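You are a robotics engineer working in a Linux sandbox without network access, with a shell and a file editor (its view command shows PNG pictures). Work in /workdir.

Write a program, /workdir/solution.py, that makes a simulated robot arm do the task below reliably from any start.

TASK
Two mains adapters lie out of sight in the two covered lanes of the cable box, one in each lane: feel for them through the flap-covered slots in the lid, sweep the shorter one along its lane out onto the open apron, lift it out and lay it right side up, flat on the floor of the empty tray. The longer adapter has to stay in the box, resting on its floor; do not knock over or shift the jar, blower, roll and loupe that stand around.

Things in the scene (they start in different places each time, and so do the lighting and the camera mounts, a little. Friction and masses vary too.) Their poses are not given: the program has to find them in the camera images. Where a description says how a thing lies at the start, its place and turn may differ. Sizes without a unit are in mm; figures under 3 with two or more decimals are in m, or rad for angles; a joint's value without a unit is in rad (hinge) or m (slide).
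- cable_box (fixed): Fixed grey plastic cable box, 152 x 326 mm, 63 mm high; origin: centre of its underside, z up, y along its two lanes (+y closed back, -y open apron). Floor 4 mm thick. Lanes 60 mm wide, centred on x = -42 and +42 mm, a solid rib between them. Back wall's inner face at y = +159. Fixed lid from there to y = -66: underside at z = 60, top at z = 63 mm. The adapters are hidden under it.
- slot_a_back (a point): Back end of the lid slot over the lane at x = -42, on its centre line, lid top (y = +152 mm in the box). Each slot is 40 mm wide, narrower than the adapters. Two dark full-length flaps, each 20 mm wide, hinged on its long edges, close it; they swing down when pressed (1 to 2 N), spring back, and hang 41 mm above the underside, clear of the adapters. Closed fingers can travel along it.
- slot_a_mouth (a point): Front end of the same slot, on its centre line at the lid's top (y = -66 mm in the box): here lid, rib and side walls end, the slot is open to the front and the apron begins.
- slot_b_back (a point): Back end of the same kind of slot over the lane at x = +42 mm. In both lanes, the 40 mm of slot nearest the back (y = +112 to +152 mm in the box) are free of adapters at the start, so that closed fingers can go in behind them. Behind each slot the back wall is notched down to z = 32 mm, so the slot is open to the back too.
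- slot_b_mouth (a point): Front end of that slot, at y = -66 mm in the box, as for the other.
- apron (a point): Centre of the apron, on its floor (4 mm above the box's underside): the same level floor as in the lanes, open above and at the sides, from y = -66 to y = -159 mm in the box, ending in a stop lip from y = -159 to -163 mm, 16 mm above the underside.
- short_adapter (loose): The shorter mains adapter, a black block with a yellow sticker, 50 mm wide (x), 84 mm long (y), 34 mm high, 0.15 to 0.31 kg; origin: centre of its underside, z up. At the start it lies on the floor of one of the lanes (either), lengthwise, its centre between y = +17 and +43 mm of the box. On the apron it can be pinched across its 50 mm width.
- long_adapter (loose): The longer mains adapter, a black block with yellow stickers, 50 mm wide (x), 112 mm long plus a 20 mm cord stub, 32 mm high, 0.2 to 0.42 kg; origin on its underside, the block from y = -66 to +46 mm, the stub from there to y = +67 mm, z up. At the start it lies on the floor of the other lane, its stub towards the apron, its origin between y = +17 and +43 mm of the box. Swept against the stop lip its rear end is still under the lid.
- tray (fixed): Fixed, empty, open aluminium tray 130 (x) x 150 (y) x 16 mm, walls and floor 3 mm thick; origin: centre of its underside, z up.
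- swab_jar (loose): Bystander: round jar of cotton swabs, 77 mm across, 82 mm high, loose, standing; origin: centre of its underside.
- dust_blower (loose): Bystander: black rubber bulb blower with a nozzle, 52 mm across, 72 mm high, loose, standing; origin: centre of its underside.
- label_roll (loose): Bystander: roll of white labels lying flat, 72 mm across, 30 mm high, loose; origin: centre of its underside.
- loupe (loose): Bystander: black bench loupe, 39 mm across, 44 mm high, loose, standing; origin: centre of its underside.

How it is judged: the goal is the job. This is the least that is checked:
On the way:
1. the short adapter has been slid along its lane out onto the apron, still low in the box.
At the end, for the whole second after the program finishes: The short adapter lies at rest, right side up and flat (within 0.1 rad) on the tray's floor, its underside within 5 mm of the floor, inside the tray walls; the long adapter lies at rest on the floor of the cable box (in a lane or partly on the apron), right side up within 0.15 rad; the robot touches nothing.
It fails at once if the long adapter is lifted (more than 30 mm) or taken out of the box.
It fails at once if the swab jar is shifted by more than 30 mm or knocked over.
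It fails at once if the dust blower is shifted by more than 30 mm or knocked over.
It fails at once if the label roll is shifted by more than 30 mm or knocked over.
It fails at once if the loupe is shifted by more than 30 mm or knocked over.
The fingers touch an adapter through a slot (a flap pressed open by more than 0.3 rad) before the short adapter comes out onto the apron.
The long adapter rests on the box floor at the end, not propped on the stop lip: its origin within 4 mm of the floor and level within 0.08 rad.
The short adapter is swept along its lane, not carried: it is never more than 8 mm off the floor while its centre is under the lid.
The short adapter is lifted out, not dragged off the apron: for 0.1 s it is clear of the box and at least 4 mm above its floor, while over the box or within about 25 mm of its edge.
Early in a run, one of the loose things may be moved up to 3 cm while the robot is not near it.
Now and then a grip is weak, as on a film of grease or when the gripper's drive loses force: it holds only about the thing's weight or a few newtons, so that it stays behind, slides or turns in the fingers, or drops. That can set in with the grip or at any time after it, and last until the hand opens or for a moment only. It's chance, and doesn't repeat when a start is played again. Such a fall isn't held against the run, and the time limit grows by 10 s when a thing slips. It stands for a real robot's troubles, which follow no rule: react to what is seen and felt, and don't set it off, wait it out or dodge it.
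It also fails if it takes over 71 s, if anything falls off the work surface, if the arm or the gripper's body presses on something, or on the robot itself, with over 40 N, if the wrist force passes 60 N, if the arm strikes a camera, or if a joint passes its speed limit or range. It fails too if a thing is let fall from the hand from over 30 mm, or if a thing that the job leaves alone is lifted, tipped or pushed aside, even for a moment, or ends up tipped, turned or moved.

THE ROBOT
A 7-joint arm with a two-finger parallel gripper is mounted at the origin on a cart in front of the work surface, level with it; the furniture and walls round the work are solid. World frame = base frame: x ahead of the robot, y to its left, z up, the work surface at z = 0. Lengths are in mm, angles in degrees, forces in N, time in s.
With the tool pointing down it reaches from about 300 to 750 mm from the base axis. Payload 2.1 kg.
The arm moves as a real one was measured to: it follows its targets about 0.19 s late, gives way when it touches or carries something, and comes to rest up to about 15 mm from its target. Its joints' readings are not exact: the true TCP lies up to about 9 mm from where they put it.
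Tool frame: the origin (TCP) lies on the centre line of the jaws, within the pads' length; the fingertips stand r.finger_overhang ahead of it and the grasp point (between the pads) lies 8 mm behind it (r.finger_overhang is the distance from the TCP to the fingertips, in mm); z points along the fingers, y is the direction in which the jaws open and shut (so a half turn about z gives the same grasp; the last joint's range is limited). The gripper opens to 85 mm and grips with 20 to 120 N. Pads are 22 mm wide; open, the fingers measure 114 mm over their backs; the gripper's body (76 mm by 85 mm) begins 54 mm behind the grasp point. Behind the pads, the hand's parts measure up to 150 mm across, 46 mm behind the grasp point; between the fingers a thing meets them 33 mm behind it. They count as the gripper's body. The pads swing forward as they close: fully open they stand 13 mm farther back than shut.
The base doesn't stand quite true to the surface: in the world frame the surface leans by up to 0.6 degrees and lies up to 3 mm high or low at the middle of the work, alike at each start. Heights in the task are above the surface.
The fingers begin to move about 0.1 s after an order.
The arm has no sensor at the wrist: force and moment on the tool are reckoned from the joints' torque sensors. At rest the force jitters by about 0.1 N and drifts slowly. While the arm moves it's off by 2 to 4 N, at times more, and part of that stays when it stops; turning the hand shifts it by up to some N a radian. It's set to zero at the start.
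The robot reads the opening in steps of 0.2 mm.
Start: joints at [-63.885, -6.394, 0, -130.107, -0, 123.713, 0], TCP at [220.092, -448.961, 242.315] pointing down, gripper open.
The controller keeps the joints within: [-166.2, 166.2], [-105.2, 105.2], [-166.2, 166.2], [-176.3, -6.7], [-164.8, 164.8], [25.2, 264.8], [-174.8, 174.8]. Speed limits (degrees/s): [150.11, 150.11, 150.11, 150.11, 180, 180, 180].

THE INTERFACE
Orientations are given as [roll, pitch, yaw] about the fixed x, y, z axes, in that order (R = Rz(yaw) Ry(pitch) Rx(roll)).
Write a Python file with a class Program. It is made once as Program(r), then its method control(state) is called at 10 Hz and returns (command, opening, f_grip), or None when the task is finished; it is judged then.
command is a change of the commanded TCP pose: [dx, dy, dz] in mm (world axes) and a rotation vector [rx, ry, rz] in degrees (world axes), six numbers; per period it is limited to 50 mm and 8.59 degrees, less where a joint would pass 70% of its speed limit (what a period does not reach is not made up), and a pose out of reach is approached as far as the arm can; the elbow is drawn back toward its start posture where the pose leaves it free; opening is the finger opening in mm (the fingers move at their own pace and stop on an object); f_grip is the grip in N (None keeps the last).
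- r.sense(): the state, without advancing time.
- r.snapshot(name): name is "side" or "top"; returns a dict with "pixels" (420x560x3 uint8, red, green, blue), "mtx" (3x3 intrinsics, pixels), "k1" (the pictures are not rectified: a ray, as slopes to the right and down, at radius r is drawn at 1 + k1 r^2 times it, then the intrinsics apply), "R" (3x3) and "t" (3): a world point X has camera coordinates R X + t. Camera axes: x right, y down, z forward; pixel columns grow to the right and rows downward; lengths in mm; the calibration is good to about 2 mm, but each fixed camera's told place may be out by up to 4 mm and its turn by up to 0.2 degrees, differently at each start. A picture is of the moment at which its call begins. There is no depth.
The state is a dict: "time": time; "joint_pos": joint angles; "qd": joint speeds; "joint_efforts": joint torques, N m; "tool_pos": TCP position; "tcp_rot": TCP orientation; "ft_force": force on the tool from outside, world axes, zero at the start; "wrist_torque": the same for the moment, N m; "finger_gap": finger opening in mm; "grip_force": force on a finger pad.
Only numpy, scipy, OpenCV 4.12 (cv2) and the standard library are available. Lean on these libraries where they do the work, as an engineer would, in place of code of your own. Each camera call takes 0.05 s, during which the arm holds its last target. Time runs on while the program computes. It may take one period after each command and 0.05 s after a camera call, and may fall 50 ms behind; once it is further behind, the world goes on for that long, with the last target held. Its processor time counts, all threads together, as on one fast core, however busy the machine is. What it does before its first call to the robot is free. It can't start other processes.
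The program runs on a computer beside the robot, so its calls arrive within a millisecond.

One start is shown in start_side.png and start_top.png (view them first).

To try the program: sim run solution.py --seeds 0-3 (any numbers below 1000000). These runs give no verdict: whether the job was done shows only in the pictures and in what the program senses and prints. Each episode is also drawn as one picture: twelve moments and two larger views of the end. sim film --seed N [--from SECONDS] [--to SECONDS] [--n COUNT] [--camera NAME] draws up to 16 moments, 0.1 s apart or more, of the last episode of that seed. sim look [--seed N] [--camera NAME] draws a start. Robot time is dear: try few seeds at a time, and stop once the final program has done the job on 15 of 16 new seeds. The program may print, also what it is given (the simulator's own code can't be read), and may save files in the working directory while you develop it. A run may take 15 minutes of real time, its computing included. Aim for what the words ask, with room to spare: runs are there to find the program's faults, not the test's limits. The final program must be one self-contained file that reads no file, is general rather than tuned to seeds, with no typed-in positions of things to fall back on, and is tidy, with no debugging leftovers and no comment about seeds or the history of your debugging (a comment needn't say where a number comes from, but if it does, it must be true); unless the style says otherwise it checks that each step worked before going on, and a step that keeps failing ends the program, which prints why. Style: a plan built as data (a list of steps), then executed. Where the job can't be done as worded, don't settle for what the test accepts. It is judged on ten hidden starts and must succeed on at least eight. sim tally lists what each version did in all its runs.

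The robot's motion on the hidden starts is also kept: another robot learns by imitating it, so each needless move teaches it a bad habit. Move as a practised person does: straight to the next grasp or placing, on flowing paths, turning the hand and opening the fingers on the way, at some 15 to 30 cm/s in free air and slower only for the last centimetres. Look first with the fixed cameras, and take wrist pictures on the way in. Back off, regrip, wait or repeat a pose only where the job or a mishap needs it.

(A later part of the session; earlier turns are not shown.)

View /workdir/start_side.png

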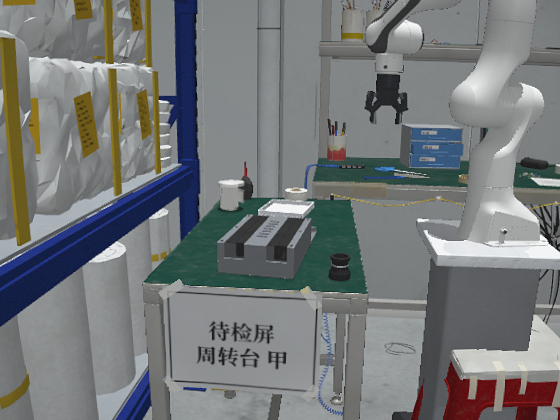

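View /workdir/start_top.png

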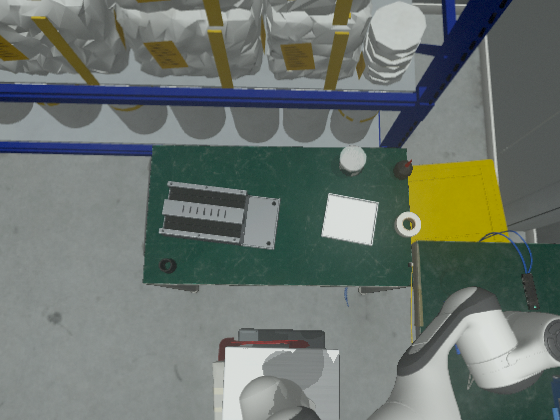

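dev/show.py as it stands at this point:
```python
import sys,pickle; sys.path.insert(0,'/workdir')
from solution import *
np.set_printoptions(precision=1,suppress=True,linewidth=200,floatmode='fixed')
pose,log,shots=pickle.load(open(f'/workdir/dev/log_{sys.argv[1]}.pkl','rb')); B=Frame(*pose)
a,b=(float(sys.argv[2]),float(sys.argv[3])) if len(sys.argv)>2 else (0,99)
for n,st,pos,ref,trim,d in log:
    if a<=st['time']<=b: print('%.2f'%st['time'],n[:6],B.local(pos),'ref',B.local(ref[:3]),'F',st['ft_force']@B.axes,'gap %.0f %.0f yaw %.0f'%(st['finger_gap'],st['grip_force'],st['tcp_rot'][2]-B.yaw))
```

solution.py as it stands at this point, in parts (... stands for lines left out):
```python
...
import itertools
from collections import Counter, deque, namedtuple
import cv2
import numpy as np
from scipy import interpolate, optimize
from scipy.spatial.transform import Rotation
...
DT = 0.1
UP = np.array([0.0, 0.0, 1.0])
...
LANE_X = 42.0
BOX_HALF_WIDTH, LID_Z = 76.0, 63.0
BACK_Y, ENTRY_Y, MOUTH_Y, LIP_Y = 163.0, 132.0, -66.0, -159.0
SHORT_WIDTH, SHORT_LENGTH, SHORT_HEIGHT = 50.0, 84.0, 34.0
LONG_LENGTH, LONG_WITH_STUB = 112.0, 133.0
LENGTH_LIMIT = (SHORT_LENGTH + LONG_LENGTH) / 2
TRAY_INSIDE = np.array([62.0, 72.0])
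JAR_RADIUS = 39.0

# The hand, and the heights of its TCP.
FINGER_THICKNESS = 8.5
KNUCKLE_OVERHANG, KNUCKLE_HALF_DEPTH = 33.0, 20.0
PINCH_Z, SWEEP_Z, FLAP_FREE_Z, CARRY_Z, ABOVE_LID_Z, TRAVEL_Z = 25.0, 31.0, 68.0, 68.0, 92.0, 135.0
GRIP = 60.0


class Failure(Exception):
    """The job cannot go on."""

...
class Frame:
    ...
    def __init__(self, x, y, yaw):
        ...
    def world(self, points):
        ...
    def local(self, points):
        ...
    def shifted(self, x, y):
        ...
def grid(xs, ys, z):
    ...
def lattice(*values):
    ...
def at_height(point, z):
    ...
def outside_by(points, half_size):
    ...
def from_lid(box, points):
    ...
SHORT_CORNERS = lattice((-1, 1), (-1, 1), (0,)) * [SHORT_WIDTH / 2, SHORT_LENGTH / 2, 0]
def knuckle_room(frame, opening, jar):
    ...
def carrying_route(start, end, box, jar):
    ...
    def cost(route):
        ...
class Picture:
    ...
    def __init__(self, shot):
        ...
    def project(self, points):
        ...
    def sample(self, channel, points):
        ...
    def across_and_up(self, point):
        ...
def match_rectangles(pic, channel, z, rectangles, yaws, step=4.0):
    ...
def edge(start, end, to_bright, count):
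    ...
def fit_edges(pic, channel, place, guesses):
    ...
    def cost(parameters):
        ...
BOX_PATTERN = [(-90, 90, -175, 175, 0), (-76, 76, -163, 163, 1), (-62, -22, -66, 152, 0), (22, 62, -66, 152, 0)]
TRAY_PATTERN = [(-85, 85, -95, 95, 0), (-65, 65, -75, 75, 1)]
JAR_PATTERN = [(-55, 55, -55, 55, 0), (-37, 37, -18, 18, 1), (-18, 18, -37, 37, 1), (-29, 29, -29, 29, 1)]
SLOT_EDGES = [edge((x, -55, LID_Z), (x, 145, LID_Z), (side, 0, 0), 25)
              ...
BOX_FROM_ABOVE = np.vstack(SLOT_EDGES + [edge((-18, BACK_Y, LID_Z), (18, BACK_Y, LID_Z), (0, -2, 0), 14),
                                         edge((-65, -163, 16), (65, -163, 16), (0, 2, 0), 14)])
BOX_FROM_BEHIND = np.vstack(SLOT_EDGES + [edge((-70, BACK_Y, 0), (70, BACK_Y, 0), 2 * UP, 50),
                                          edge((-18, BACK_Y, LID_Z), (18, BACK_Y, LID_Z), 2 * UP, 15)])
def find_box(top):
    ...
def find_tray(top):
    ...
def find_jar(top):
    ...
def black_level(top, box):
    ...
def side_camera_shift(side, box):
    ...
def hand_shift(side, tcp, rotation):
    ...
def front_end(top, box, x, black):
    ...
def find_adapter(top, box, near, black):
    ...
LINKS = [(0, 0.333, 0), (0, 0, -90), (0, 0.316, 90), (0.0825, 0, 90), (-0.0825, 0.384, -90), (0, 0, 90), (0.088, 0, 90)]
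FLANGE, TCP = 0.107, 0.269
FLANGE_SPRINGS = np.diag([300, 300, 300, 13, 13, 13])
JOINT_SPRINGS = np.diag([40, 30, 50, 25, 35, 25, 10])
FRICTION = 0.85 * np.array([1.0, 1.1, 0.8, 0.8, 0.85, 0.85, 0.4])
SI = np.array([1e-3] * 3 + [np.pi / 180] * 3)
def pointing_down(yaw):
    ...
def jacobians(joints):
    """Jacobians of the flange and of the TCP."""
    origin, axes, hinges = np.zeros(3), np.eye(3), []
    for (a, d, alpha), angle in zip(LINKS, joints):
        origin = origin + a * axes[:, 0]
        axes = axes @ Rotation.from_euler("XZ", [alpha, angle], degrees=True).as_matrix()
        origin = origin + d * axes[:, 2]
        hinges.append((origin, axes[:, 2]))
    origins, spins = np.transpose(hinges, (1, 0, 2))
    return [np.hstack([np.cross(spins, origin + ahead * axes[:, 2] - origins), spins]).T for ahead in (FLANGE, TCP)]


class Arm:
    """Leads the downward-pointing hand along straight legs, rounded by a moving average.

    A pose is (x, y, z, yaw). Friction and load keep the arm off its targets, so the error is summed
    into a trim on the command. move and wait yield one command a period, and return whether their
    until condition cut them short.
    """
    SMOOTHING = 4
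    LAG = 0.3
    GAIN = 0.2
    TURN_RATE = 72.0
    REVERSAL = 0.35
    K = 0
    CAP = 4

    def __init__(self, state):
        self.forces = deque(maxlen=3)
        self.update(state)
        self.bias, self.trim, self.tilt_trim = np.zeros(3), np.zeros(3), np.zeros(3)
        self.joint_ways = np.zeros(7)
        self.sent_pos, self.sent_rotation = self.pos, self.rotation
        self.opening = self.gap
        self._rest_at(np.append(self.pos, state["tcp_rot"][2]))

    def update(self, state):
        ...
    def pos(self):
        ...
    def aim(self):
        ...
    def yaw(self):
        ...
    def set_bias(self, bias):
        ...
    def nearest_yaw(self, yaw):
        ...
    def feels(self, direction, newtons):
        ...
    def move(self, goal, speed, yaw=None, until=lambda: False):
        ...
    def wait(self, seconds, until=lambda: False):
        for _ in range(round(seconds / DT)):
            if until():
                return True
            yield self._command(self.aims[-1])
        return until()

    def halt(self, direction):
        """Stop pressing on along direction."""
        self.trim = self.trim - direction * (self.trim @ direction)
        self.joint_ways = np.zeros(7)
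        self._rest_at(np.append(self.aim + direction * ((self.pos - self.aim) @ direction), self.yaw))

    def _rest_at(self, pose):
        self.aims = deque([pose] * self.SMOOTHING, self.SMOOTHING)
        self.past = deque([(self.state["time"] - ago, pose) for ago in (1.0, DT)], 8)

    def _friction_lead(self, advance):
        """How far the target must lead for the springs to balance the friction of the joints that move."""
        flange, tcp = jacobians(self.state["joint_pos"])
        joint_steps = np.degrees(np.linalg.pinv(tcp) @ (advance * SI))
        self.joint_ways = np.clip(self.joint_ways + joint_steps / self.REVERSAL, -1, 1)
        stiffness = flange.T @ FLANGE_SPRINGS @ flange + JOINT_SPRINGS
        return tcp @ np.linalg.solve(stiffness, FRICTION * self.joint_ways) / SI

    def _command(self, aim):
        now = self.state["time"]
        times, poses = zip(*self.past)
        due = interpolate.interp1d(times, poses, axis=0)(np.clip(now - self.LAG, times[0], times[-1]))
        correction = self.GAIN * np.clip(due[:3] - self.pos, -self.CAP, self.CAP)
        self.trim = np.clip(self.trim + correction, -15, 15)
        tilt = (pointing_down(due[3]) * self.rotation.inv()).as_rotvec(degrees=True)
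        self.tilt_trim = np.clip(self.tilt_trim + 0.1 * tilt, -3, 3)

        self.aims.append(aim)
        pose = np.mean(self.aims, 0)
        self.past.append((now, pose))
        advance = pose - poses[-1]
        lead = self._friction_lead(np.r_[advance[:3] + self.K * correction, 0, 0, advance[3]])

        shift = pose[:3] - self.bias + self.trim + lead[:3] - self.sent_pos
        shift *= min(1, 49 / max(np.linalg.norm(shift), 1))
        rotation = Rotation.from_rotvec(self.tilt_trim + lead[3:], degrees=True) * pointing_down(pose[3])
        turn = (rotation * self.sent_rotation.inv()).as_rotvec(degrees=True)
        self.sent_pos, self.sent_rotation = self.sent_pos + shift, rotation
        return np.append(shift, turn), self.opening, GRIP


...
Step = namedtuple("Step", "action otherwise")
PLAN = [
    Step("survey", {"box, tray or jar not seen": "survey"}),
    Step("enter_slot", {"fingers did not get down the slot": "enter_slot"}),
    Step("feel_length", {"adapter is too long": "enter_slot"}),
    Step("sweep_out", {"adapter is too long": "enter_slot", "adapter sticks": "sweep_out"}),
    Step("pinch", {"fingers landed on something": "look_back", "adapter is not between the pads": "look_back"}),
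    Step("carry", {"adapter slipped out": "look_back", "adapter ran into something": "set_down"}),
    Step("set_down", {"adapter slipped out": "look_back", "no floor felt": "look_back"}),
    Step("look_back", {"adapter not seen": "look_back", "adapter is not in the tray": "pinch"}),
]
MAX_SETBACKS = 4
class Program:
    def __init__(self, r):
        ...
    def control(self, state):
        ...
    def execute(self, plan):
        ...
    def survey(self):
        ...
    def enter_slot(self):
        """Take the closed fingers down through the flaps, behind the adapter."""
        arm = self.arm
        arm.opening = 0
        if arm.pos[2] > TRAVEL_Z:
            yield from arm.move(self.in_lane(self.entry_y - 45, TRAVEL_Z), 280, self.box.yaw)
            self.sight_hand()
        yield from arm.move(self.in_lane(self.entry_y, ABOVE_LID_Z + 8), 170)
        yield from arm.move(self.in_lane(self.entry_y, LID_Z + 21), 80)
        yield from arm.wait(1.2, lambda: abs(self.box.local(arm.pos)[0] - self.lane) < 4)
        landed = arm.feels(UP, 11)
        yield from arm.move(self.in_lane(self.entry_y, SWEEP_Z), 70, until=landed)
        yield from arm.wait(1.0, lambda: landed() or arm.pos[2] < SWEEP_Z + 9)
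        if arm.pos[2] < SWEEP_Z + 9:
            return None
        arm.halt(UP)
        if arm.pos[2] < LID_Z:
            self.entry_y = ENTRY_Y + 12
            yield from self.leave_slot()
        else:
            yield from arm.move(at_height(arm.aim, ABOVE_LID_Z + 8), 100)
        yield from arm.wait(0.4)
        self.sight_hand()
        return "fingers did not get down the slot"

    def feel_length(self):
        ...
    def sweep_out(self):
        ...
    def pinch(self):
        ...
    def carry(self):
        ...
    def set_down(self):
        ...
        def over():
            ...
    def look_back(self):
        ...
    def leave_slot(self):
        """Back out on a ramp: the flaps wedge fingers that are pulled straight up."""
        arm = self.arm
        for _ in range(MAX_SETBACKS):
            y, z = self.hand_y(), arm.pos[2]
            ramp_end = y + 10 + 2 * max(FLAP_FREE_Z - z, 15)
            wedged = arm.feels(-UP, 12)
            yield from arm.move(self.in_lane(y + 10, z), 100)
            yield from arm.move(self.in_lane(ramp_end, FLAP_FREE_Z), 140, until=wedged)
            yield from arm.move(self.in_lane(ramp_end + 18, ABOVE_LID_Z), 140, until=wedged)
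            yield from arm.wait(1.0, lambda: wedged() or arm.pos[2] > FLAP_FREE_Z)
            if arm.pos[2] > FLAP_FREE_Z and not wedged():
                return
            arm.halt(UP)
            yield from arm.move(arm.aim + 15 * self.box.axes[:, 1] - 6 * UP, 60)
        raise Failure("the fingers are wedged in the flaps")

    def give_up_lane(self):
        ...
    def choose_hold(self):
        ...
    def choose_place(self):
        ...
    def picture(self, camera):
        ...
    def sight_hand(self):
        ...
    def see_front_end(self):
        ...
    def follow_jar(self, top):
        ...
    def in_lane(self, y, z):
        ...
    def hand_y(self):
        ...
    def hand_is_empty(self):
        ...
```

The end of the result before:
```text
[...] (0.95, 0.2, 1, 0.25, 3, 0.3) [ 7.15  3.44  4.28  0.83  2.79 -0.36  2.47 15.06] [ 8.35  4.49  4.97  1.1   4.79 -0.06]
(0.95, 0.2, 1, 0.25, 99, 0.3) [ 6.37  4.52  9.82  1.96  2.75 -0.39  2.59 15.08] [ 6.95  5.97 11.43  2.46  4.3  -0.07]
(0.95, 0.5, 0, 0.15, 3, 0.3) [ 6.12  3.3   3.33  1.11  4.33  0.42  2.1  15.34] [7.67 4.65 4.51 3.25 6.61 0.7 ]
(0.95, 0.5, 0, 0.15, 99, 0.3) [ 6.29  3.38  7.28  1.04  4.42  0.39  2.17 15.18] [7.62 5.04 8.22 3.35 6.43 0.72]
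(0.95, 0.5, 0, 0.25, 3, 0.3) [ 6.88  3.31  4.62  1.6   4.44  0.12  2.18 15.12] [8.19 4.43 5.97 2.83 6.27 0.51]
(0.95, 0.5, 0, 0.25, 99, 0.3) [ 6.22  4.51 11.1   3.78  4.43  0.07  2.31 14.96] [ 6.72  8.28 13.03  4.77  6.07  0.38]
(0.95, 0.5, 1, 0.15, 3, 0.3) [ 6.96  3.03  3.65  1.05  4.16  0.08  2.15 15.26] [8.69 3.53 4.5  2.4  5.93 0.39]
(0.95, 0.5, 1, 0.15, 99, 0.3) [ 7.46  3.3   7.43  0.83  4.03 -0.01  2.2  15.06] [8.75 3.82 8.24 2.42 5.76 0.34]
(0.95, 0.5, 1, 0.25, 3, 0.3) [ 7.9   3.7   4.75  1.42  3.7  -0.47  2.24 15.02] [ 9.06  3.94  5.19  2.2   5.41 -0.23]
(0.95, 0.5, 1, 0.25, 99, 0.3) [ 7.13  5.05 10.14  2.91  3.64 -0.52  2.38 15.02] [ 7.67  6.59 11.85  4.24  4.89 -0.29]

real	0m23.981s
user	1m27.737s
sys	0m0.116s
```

```bash
cd /workdir; python3 - <<'E'
import re
s=open('solution.py').read()
def rep(a,b):
    global s
    assert s.count(a)==1,a
    s=s.replace(a,b)
rep("    REVERSAL = 0.35\n    K = 0\n    CAP = 4\n","    REVERSAL = 0.25\n")
rep('''        correction = self.GAIN * np.clip(due[:3] - self.pos, -self.CAP, self.CAP)
        self.trim = np.clip(self.trim + correction, -15, 15)
''','''        self.trim = np.clip(self.trim + self.GAIN * np.clip(due[:3] - self.pos, -3, 3), -15, 15)
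''')
rep("advance[:3] + self.K * correction","advance[:3]")
a=s.index("    def halt(self"); b=s.index("    def _friction_lead")
s=s[:a]+'''    def halt(self):
        """Give up the present move and stay where the hand is."""
        yaw = self.state["tcp_rot"][2]
        pose = np.append(self.pos, yaw)
        self.aims = deque([pose] * self.SMOOTHING, self.SMOOTHING)
        self.past = deque([(self.state["time"] - ago, pose) for ago in (1.0, DT)], 8)
        self.joint_ways = np.zeros(7)

'''+s[b:]
rep('''        yaw = self.state["tcp_rot"][2]
        pose = np.append(self.pos, yaw)
''','''        pose = np.append(self.pos, self.state["tcp_rot"][2])
''')
rep('''        self._rest_at(np.append(self.pos, state["tcp_rot"][2]))''','        self.halt()')
rep("        self.joint_ways = np.zeros(7)\n        self.sent_pos","        self.sent_pos")
s=re.sub(r"\.halt\((UP|backwards|heading|self\.box\.axes\[:, 1\])\)",".halt()",s)
rep("= 25.0, 31.0,","= 25.0, 33.0,")
rep("wedged = arm.feels(-UP, 12)","wedged = arm.feels(-UP - self.box.axes[:, 1], 26)")
rep("            yield from arm.move(arm.aim + 15 * self.box.axes[:, 1] - 6 * UP, 60)\n","            yield from arm.move(arm.aim + 10 * self.box.axes[:, 1] - 4 * UP, 60)\n            yield from arm.wait(0.3)\n")
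rep("yield from arm.move(self.in_lane(self.entry_y, ABOVE_LID_Z + 8), 170)","yield from arm.move(self.in_lane(self.entry_y, ABOVE_LID_Z + 8), 170, self.box.yaw)")
open('solution.py','w').write(s)
E
bash dev/mk.sh; sim run dev/logged.py --seeds 2-5; python3 dev/show.py 559_195 3.4 21 | awk 'NR%2'
```

```text
seed 2: ran (23.53 s, 0.08 s of it while the program computed)
  peaks (forces smoothed over 0.04 s; joint_speed as a share of its limit): {'wrist_N': 17.32, 'joint_speed': 0.33}
  printed:
       feel_length {-42: 129.8} {-42: -74.0} bias [1.3 0.4 5.7]
    7.2 s, feel_length: adapter is too long
       feel_length {-42: 129.8, 42: 90.0} {-42: -74.0, 42: -14.0} bias [1.3 0.4 5.7]
       sweep_out {-42: 129.8, 42: 83.3} {-42: -74.0, 42: -159.0} bias [1.3 1.1 5.7]
       apron [  42.  -117.3    0. ] 1.1
       pinch gap 48.9 [ 0.9 -1.  27.1] jar [ 196.1 -330.2    0. ]
       down [ 1.8  7.1 25.9]
       seen [6.6 6.8 0. ] 0
    Done: the short adapter lies in the tray.
       log 559_195
seed 3: ran (22.03 s, 0.08 s of it while the program computed)
  peaks (forces smoothed over 0.04 s; joint_speed as a share of its limit): {'wrist_N': 11.86, 'joint_speed': 0.46}
  printed:
       feel_length {-42: 130.5} {-42: -79.0} bias [-2.9 -0.1  4.4]
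    6.8 s, feel_length: adapter is too long
       feel_length {-42: 130.5, 42: 92.9} {-42: -79.0, 42: -24.0} bias [-2.9 -0.1  4.4]
       sweep_out {-42: 130.5, 42: 86.5} {-42: -79.0, 42: -159.0} bias [-2.9 -2.6  4.4]
       apron [  45.  -117.9    0. ] -2.4
       pinch gap 49.3 [-0.1 -2.6 26.8] jar [ 142.  -249.8    0. ]
       down [-0.6  2.  26.5]
       seen [ 3.3 -0.8  0. ] 3
    Done: the short adapter lies in the tray.
       log 527_123
seed 4: ran (20.58 s, 0.08 s of it while the program computed)
  peaks (forces smoothed over 0.04 s; joint_speed as a share of its limit): {'wrist_N': 11.27, 'joint_speed': 0.32}
  printed:
       feel_length {-42: 89.9} {-42: -6.0} bias [-5.6 -1.6  2.6]
       sweep_out {-42: 85.0} {-42: -159.0} bias [-5.6 -2.6  2.6]
       apron [ -47.4 -116.1    0. ] 6.2
       pinch gap 49.3 [-3.9 -0.9 27.8] jar [ 141.3 -286.4    0. ]
       down [ 2.3  2.9 26.6]
       seen [2.3 2.9 0. ] 0
    16.7 s, look_back: adapter not seen
       seen [2.3 2.9 0. ] 0
    17.6 s, look_back: adapter not seen
       seen [2.3 2.9 0. ] 0
    18.4 s, look_back: adapter not seen
       seen [2.3 2.9 0. ] 0
    19.3 s, look_back: adapter not seen
    Stopped: look_back keeps failing, adapter not seen.
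       log 530_211
seed 5: ran (17.33 s, 0.08 s of it while the program computed)
  peaks (forces smoothed over 0.04 s; joint_speed as a share of its limit): {'wrist_N': 10.83, 'joint_speed': 0.49}
  printed:
       feel_length {-42: 91.0} {-42: -17.0} bias [-3.4 -0.8  2.7]
       sweep_out {-42: 85.0} {-42: -159.0} bias [-3.4 -1.8  2.7]
       apron [ -45.8 -115.5    0. ] -0.4
       pinch gap 48.9 [ 0.  -2.9 26.8] jar [ 126.1 -208.3    0. ]
       down [ 0.1  3.  25.1]
       seen [0.9 2.3 0. ] 5
    Done: the short adapter lies in the tray.
       log 561_112
seed 2 drawn, picture: /workdir/pics/film_48_2.png
seed 3 drawn, picture: /workdir/pics/film_48_3.png
seed 4 drawn, picture: /workdir/pics/film_48_4.png
seed 5 drawn, picture: /workdir/pics/film_48_5.png
4 run
3.43 enter_ [-47.9  72.4 135.5] ref [-42.0 120.7 106.8] F [-0.5 -0.6  0.2] gap 0 0 yaw -1
3.63 enter_ [-41.3 106.7 114.2] ref [-42.0 132.0  88.2] F [-0.0  1.0  0.3] gap 0 0 yaw -0
3.83 enter_ [-40.6 125.1  90.2] ref [-42.0 132.0  73.1] F [-0.7  1.2  0.4] gap 0 0 yaw -0
4.03 enter_ [-40.7 128.6  73.3] ref [-42.0 132.0  58.5] F [-0.4 -0.4  2.9] gap 0 2 yaw -0
4.23 enter_ [-38.5 128.6  65.7] ref [-42.0 132.0  43.9] F [-0.4  0.6  4.7] gap -0 1 yaw -0
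4.43 enter_ [-36.8 129.2  55.9] ref [-42.0 132.0  34.8] F [-0.2  1.3  4.6] gap -0 1 yaw 0
4.63 feel_l [-38.8 129.7  36.0] ref [-42.0 130.3  33.0] F [0.5 0.5 1.7] gap -0 1 yaw 0
4.88 feel_l [-39.7 129.9  29.6] ref [-42.0 121.7  33.0] F [1.2 0.6 2.0] gap 0 1 yaw -0
5.08 feel_l [-39.3 128.8  29.8] ref [-42.0 108.0  33.0] F [ 0.7  3.3 -0.1] gap -0 1 yaw 0
5.28 feel_l [-39.3 119.6  29.9] ref [-42.0  94.3  33.0] F [-0.2  3.3 -0.3] gap -0 1 yaw 0
5.48 feel_l [-39.9 106.0  31.2] ref [-42.0  80.5  33.0] F [-0.6  5.4 -0.3] gap -0 3 yaw 0
5.68 feel_l [-41.4  93.3  33.3] ref [-42.0  66.8  33.0] F [ 0.5  3.4 -0.5] gap -0 1 yaw 0
5.88 feel_l [-42.5  77.9  33.4] ref [-42.0  58.2  33.0] F [ 0.2  3.6 -0.3] gap -0 1 yaw -0
6.08 feel_l [-43.3  61.9  33.5] ref [-43.0  64.4  33.5] F [ 0.3  4.6 -0.9] gap -0 1 yaw -0
6.33 feel_l [-44.0  58.5  33.6] ref [-42.3  78.0  37.8] F [ 2.7 -0.9 -0.2] gap 0 1 yaw -0
6.53 feel_l [-46.0  63.6  35.7] ref [-42.0 100.6  47.9] F [ 2.0 -3.8 -1.4] gap 0 2 yaw -0
6.73 feel_l [-45.9  77.1  41.5] ref [-42.0 123.6  59.4] F [ 2.1 -4.9 -3.3] gap 0 3 yaw -0
6.93 feel_l [-45.4 100.5  51.8] ref [-42.0 144.7  75.6] F [ 0.9 -4.3 -3.0] gap 0 3 yaw -0
7.13 feel_l [-45.6 124.4  65.2] ref [-42.0 156.6  89.0] F [ 2.0 -1.9 -2.3] gap 0 1 yaw -0
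7.33 enter_ [-45.0 153.1  86.9] ref [-29.4 154.8  93.2] F [-0.5  1.6 -1.3] gap 0 0 yaw -0
7.53 enter_ [-40.3 161.6  98.9] ref [ -0.0 145.4  96.0] F [-1.0  0.3 -0.1] gap 0 0 yaw -0
7.73 enter_ [-15.3 150.0  99.5] ref [ 29.4 136.0  96.8] F [-1.2  1.5  0.1] gap 0 0 yaw -0
7.93 enter_ [ 19.2 134.7  99.1] ref [ 42.0 132.0  90.0] F [-0.1 -0.2  0.7] gap 0 0 yaw -0
8.13 enter_ [ 40.7 128.6  93.7] ref [ 42.0 132.0  82.2] F [-0.3  0.2  0.8] gap 0 0 yaw -0
8.33 enter_ [ 43.8 129.8  83.1] ref [ 42.0 132.0  73.1] F [ 0.6  0.3 -0.1] gap 0 0 yaw -0
8.53 enter_ [ 42.6 131.1  74.8] ref [ 42.0 132.0  58.5] F [ 0.9 -1.5  2.3] gap 0 1 yaw -0
8.73 enter_ [ 42.7 131.4  69.0] ref [ 42.0 132.0  43.9] F [ 0.1 -0.9  3.5] gap 0 1 yaw -0
8.93 enter_ [ 43.9 132.6  59.2] ref [ 42.0 132.0  34.8] F [1.4 0.5 3.8] gap 0 1 yaw 0
9.13 enter_ [ 42.0 133.0  42.4] ref [ 42.0 132.0  33.0] F [ 0.3 -0.7  1.3] gap 0 1 yaw 0
9.38 feel_l [ 40.9 132.5  30.5] ref [ 42.0 127.0  33.0] F [-0.1  1.0  1.8] gap 0 1 yaw 0
9.58 feel_l [ 41.2 132.3  30.5] ref [ 42.0 115.3  33.0] F [-0.9  1.9  1.0] gap -0 1 yaw 0
9.78 feel_l [ 41.9 129.5  30.4] ref [ 42.0 101.9  33.0] F [-0.9  3.6  0.4] gap -0 1 yaw 0
9.98 feel_l [ 43.3 117.1  30.5] ref [42.0 88.5 33.0] F [ 0.4  2.6 -0.6] gap -0 1 yaw 0
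10.18 feel_l [ 43.9 101.6  31.7] ref [42.0 80.2 33.0] F [-0.3  2.4 -0.7] gap -0 1 yaw -0
10.38 feel_l [43.3 88.6 33.1] ref [42.0 78.5 33.0] F [ 0.2  2.8 -0.5] gap -0 1 yaw -0
10.63 sweep_ [41.4 82.1 34.1] ref [42.0 69.0 33.0] F [ 1.3  2.8 -1.3] gap -0 1 yaw -0
10.83 sweep_ [40.6 78.4 34.0] ref [42.0 46.7 33.0] F [ 0.5  3.3 -0.0] gap -0 1 yaw -0
11.03 sweep_ [41.2 63.7 34.1] ref [42.0 21.3 33.0] F [-0.4  4.1  0.6] gap -0 2 yaw 0
11.23 sweep_ [43.3 36.9 34.1] ref [42.0 -4.1 33.0] F [-0.8  4.0  1.1] gap -0 2 yaw -0
11.43 sweep_ [44.4  8.0 34.1] ref [ 42.0 -29.5  33.0] F [-0.5  3.4  0.8] gap -0 2 yaw -0
11.63 sweep_ [ 43.9 -18.6  33.8] ref [ 42.0 -48.7  33.0] F [0.4 4.3 0.6] gap -0 2 yaw -0
11.83 sweep_ [ 42.6 -41.3  33.6] ref [ 42.0 -59.7  33.0] F [0.6 3.9 1.0] gap -0 1 yaw -0
12.03 sweep_ [ 40.9 -55.8  33.6] ref [ 42.0 -68.8  33.0] F [1.9 3.0 0.4] gap -0 1 yaw -0
12.23 sweep_ [ 39.7 -63.9  33.6] ref [ 42.0 -77.8  33.0] F [1.0 4.2 0.7] gap -0 1 yaw 0
12.43 sweep_ [ 40.0 -67.0  33.7] ref [ 42.0 -86.7  33.0] F [0.4 7.9 0.8] gap -0 4 yaw 0
12.63 sweep_ [ 40.2 -66.6  33.8] ref [ 41.0 -58.1  35.4] F [ 0.7 10.2 -0.6] gap -0 6 yaw 0
12.83 sweep_ [ 38.0 -64.9  34.0] ref [ 42.0 -35.9  44.0] F [ 0.4 -2.2  0.0] gap 0 1 yaw 0
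13.03 sweep_ [ 37.4 -55.9  37.4] ref [42.0 -8.5 57.7] F [ 1.3 -3.6 -3.3] gap 0 2 yaw -0
13.23 sweep_ [ 37.7 -34.2  48.0] ref [42.0 15.4 75.3] F [ 1.4 -5.8 -4.4] gap 0 4 yaw 0
13.43 sweep_ [ 37.7 -12.4  61.7] ref [ 37.7 -11.1  61.2] F [ 1.8 -9.7 -8.6] gap 0 7 yaw 0
13.63 sweep_ [ 37.6 -10.0  63.8] ref [37.7 -6.1 59.2] F [-1.4 -0.4  3.3] gap -0 8 yaw -0
13.83 sweep_ [ 38.0 -10.0  61.3] ref [37.7 -2.4 57.7] F [ 0.8 -1.4  0.8] gap 0 2 yaw -0
14.03 sweep_ [38.4 -9.7 60.4] ref [39.8  2.6 60.1] F [ 0.6 -1.7  0.6] gap 0 2 yaw -0
14.23 sweep_ [38.3 -9.4 60.5] ref [42.0 21.2 68.3] F [ 1.7 -2.3 -0.2] gap 0 1 yaw -0
14.43 sweep_ [39.7 -0.4 62.8] ref [42.0 41.4 83.0] F [-0.2 -2.5 -1.1] gap 0 1 yaw 0
14.63 pinch [41.0 35.1 79.0] ref [42.0 44.7 92.0] F [ 0.4  0.2 -0.3] gap 0 0 yaw 1
14.88 pinch [41.1 48.4 89.1] ref [42.0 27.5 92.0] F [0.0 0.9 0.2] gap 0 0 yaw -0
15.08 pinch [42.5 40.9 88.6] ref [42.0 -0.1 92.0] F [-0.9  1.9 -0.4] gap 0 0 yaw -7
15.28 pinch [45.4 14.5 86.8] ref [ 42.0 -27.7  92.0] F [-0.1  2.0 -0.0] gap 0 0 yaw -19
15.48 pinch [ 46.5 -16.1  88.2] ref [ 42.0 -55.3  92.0] F [-0.1  0.8  0.9] gap 13 0 yaw -33
15.68 pinch [ 45.0 -44.5  90.3] ref [ 42.0 -82.8  92.0] F [ 1.2 -0.3 -0.1] gap 43 0 yaw -48
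15.88 pinch [ 42.9 -71.7  91.6] ref [  42.0 -107.0   88.8] F [0.1 0.6 0.2] gap 72 0 yaw -63
16.08 pinch [ 41.0 -97.2  91.6] ref [  42.0 -117.3   72.5] F [ 0.2 -0.6  0.1] gap 80 0 yaw -77
16.28 pinch [  38.1 -111.2   82.4] ref [  42.0 -117.3   51.0] F [ 0.4 -1.2  0.3] gap 80 0 yaw -85
16.48 pinch [  36.3 -116.1   63.3] ref [  42.0 -117.3   35.5] F [ 0.4 -1.8  1.2] gap 80 0 yaw -87
16.68 pinch [  36.0 -118.7   42.0] ref [  42.0 -117.3   26.8] F [ 0.2 -1.5 -0.2] gap 80 0 yaw -88
16.88 pinch [  35.6 -119.9   28.3] ref [  42.0 -117.3   25.0] F [-0.6 -1.6  0.2] gap 80 0 yaw -88
17.08 pinch [  37.0 -118.5   24.5] ref [  42.0 -117.3   25.0] F [-0.4 -1.2 -0.4] gap 67 0 yaw -88
17.28 carry [  41.1 -116.3   27.1] ref [  42.0 -117.3   28.6] F [ 0.4 -1.5 -2.7] gap 49 65 yaw -89
17.48 carry [  40.9 -116.1   26.4] ref [  42.0 -117.3   46.5] F [-0.0 -1.3 -3.1] gap 49 66 yaw -89
17.68 carry [  38.8 -117.7   30.9] ref [  42.0 -117.3   64.4] F [-0.2  0.0 -4.6] gap 49 65 yaw -89
17.88 carry [  40.2 -116.9   50.3] ref [  42.0 -122.2   68.0] F [-0.2 -0.9 -3.8] gap 49 65 yaw -90
18.08 carry [  43.7 -117.4   67.2] ref [  41.9 -146.8   68.0] F [-0.7  0.5 -1.6] gap 49 65 yaw -89
18.28 carry [  47.3 -136.2   68.1] ref [  41.9 -186.2   68.0] F [-0.1  0.8 -2.6] gap 49 65 yaw -87
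18.48 carry [  48.1 -173.5   64.4] ref [  41.8 -225.6   68.0] F [ 0.1  0.1 -3.4] gap 49 65 yaw -83
18.68 carry [  47.0 -215.1   64.3] ref [  41.7 -265.0   68.0] F [ 0.8 -0.4 -2.8] gap 49 65 yaw -79
18.88 carry [  44.5 -253.7   66.8] ref [  41.7 -304.4   68.0] F [-0.5 -0.1 -3.9] gap 49 65 yaw -74
19.08 set_do [  41.8 -291.3   68.7] ref [  41.6 -329.0   68.0] F [-0.4 -0.1 -3.3] gap 49 65 yaw -69
19.28 set_do [  39.9 -323.3   69.4] ref [  41.6 -334.0   60.8] F [ 0.4 -1.2 -2.2] gap 49 65 yaw -66
19.48 set_do [  38.7 -334.4   67.2] ref [  41.6 -334.0   45.4] F [ 0.5 -0.6 -3.1] gap 49 65 yaw -64
19.68 set_do [  38.7 -328.2   55.5] ref [  41.6 -334.0   33.8] F [ 0.3 -1.5 -2.5] gap 49 65 yaw -63
19.88 set_do [  37.5 -324.7   38.4] ref [  41.6 -334.0   26.8] F [ 0.3 -0.7 -3.1] gap 49 65 yaw -63
20.08 set_do [  36.6 -325.8   27.3] ref [  41.6 -334.0   19.8] F [-0.7 -1.4 -3.5] gap 49 65 yaw -63
20.28 look_b [  40.0 -326.8   25.9] ref [  40.0 -326.8   25.9] F [-3.6 -0.4  6.8] gap 49 67 yaw -63
20.48 look_b [  42.8 -326.1   26.4] ref [  40.0 -326.8   30.1] F [-0.0 -0.8 -0.4] gap 62 0 yaw -63
20.68 look_b [  44.2 -323.2   28.9] ref [  40.0 -326.8   51.1] F [ 0.2 -0.9 -1.5] gap 68 0 yaw -63
20.88 look_b [  43.6 -322.5   42.2] ref [  40.0 -326.8   84.8] F [ 0.2 -0.3 -1.5] gap 68 0 yaw -63
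```

```bash
cd /workdir; cat > dev/shots.py <<'E'
import sys,pickle; sys.path.insert(0,'/workdir')
from solution import *
rows=[]
for k in sys.argv[1:]:
  pose,log,shots=pickle.load(open(f'/workdir/dev/log_{k}.pkl','rb')); B=Frame(*pose); bl=black_level(Picture(shots[0][2]),B); L=[]
  tops=[s for s in shots[2:] if s[0]=='top']; tops=[s for s in tops if s[1]['tool_pos'][2]>50][:3]
  for n,st,sh in tops:
    p=Picture(sh); g=B.world(grid(np.arange(200,-250,-1),np.arange(50,-450,-1),21)); im=p.sample(sh['pixels'],g)
    m=(p.sample(p.white,g)<bl)&(p.sample(p.green,g)<9); im2=im.copy(); cv2.drawContours(im2,cv2.findContours(cv2.medianBlur(m.astype('u1'),7),cv2.RETR_LIST,cv2.CHAIN_APPROX_NONE)[0],-1,(255,0,0)); L.append(im2)
    r=find_adapter(p,B,B.world([0,-200,0]),bl); print(k,bl,r and (B.local(r[0].origin).round(1),r[1]))
  rows.append(np.hstack(L+[L[0]*0]*(3-len(L))))
cv2.imwrite('/workdir/dev/m.png',np.vstack(rows)[...,::-1])
E
python3 dev/shots.py 530_211 561_112 527_123
```

View /workdir/dev/m.png

```text
530_211 66.94531 (array([ -46.4, -116.3,    0. ]), np.float64(45.84357220771011))
530_211 66.94531 None
530_211 66.94531 None
561_112 68.538086 (array([ -46.2, -115.6,    0. ]), np.float64(47.083866010716065))
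561_112 68.538086 (array([ -20.3, -331.3,    0. ]), np.float64(43.6789055494022))
527_123 75.09766 (array([  44.4, -116.9,    0. ]), np.float64(48.41348943267617))
527_123 75.09766 (array([ -80.4, -274. ,    0. ]), np.float64(46.905709649174916))
```

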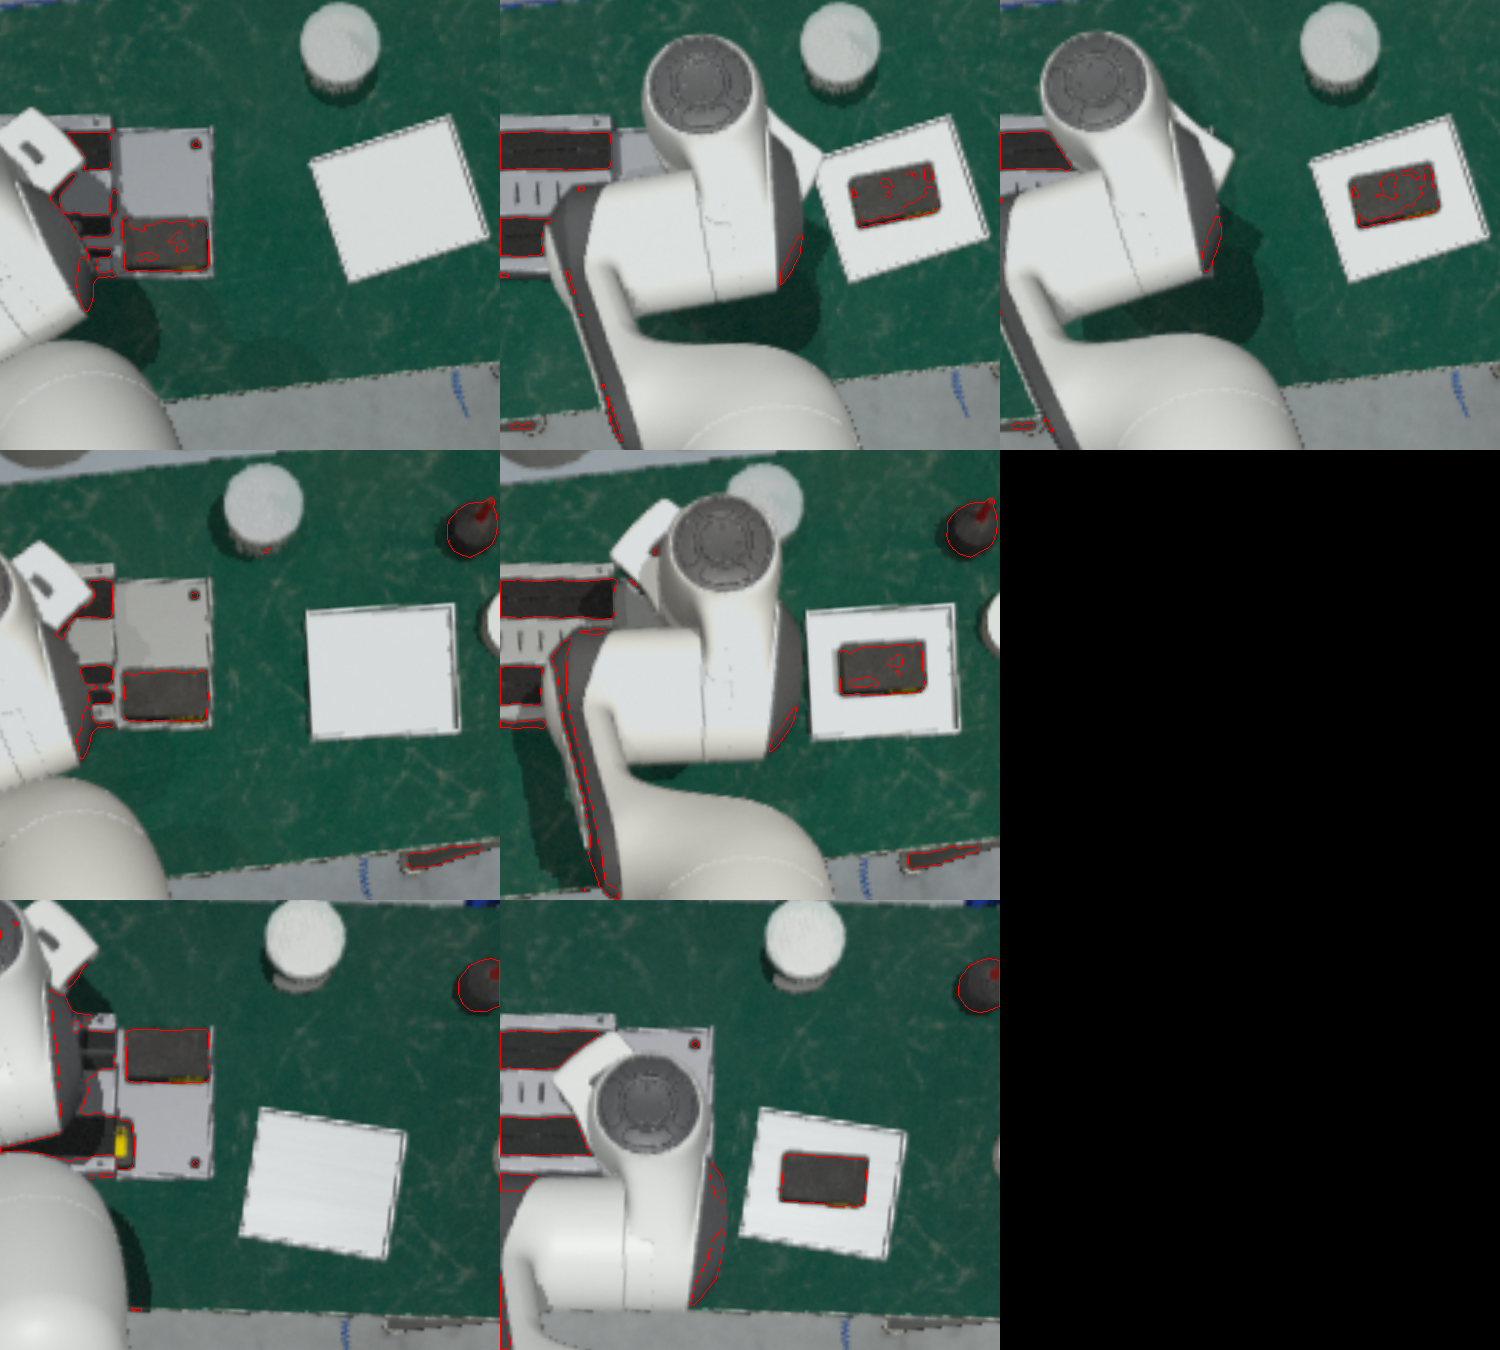

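```bash
cd /workdir; python3 - <<'E'
import sys,pickle,glob; sys.path.insert(0,'/workdir')
from solution import *
np.set_printoptions(precision=0,suppress=True,linewidth=250)
for f in sorted(glob.glob('dev/log_*')+glob.glob('dev/e2_*')):
  pose,log,shots=pickle.load(open(f,'rb')); B=Frame(*pose); shots=[s[-3:] for s in shots]; p=Picture(shots[0][2])
  print(f,'flap',black_level(p,B)-24,'lid',np.median(p.sample(shots[0][2]['pixels'],B.world(grid([-10,0,10],np.arange(115,150,4),63))),(0,1)))
  for n,st,sh in shots[2:]:
    L=B.local(st['tool_pos'])
    if n=='top' and L[2]<50 and L[1]>115:
      p=Picture(sh); c=np.median(p.sample(sh['pixels'].astype('f4'),B.world(grid(L[0]+np.arange(-5,6),np.arange(-90,50,6),37))),0)
      print('  w  ',' '.join('%4d'%v for v in c.min(1))); print('  r-b',' '.join('%4d'%v for v in c[:,0]-c[:,2]))
E
```

```text
dev/e2_0.pkl flap 45.13916 lid [168. 170. 167.]
  w     86   85   85   86   86   85   85   85   86   62   31   27    7   10    8   11   13   20   36   35   34   33   34   34
  r-b    0    0    0    0    0    0    0    0    0    0    0   46  125  118  121  111  111   84    1    0    1    2    2    2
  w     84   83   83   83   84   84   85   83   84   84   83   84   84   26   32   35   36   35   37   36   36   35   33   36
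  r-b    0    0    0    0    0    0    0    0    0    0    0    0    0    6    2    2    2    2    2    2    2    1    2    2
dev/e2_1.pkl flap 41.29492 lid [143. 152. 150.]
  w    134  132  133  133  113  100  109  105  112  108  106  109  108  113   90   47   54   54   51   52   51   51   48   48
  r-b   -5   -6   -5   -5   -5   -4   -5   -6   -6   -6   -4   -6   -5   -5   -5    1    2    3    3    2    3    3    2    1
  w    129  130  129  128  111   91  104  101   91   76   44   50    0    0    0    0    0   15   56   51   49   49   49   43
  r-b   -6   -6   -6   -5   -5   -5   -6   -7   -4   -4    0   40  203  196  191  184  188  160    3    2    0    1    2    3
dev/e2_2.pkl flap 45.328125 lid [136. 142. 145.]
  w     84   84   84   83   80   78   80   81   81   79   79   80   78   76   75   27   40   44   38   39   39   36   39   44
  r-b   -7   -7   -6   -6   -6   -6   -6   -6   -5   -6   -6   -5   -5   -7   -2    1    2    0    0    1    1    2    2    1
  w     83   82   82   83   78   78   80   78   78   64   35   17    5   14    6   12   12   35   36   35   34   32   36   35
  r-b   -7   -6   -7   -6   -6   -6   -5   -6   -6   -4    2   96  124  102  119  101  114    9    1    0    1    2    2    0
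dev/log_496_73.pkl flap 47.0 lid [149. 153. 151.]
  w    144  144  144  145  144  145  127  117   92   63   32    9    9    8    5   12   41   60   58   56   57   60   56   56
  r-b   -2   -2   -1   -2   -2   -1   -2   -2   -2    4  112  162  177  162  176  159   79    6    5    5    3    5    5    5
  w    141  141  141  141  141  140  127   84   83   83   83   60   56   56   55   58   58   58   54   53   57   53   55   55
  r-b    0    0    0    0   -1   -1    0   -1    0   -1   -1    0    5    4    7    6    5    6    7    4    4    6    5    5
dev/log_527_123.pkl flap 51.097656 lid [175. 177. 181.]
  w    171  171  171  172  170  170  170  169  166   53   39   25   27   27   27   28   48   66   63   63   62   63   62   55
  r-b   -4   -5   -4   -4   -5   -5   -5   -5   -5    0  100   98   86  103  101   98   79    1    2    1    1    1    2    2
  w    164  164  163  164  155  153  155  156  112  117  127   44   59   58   61   61   63   61   59   58   59   61   60   58
  r-b   -5   -5   -5   -4   -4   -4   -5   -5   -3   -4   -5   15    2    2    2    2    2    3    2    1    1    1    1    1
dev/log_530_211.pkl flap 42.945312 lid [150. 154. 157.]
  w    156  156  155  142  103   99   99   94   93   93   90   98   99  100   49   37   58   65   55   57   54   53   54   52
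  r-b   -6   -6   -6   -6   -5   -6   -5   -6   -7   -5   -6   -6   -6   -6    2    0    2    3    1    2    3    1    1    3
dev/log_559_195.pkl flap 45.12256 lid [168. 170. 167.]
  w     85   85   85   85   85   85   85   84   85   59   30   29   11    7   10   11    9   18   34   34   33   32   34   35
  r-b    1    0    0    0    0    0    0    0    0    0    0   42  109  114  109  108  109   79    2    3    2    2    2    1
  w     84   83   83   84   83   84   84   84   84   84   83   84   82   33   31   35   35   37   37   37   36   34   34   35
  r-b    0    0    0    0    0    0    0    0    0    0    0    0    0    4    1    2    2    3    2    3    2    2    1    2
dev/log_561_112.pkl flap 44.538086 lid [169. 170. 166.]
  w    162  162  163  161  158  154  157  156  152  159  158  154   92   56   59   63   61   63   56   57   54   55   54   57
  r-b    3    3    3    3    3    3    3    2    2    2    2    2    5    4    6    6    5    6    4    5    5    5    4    5
```

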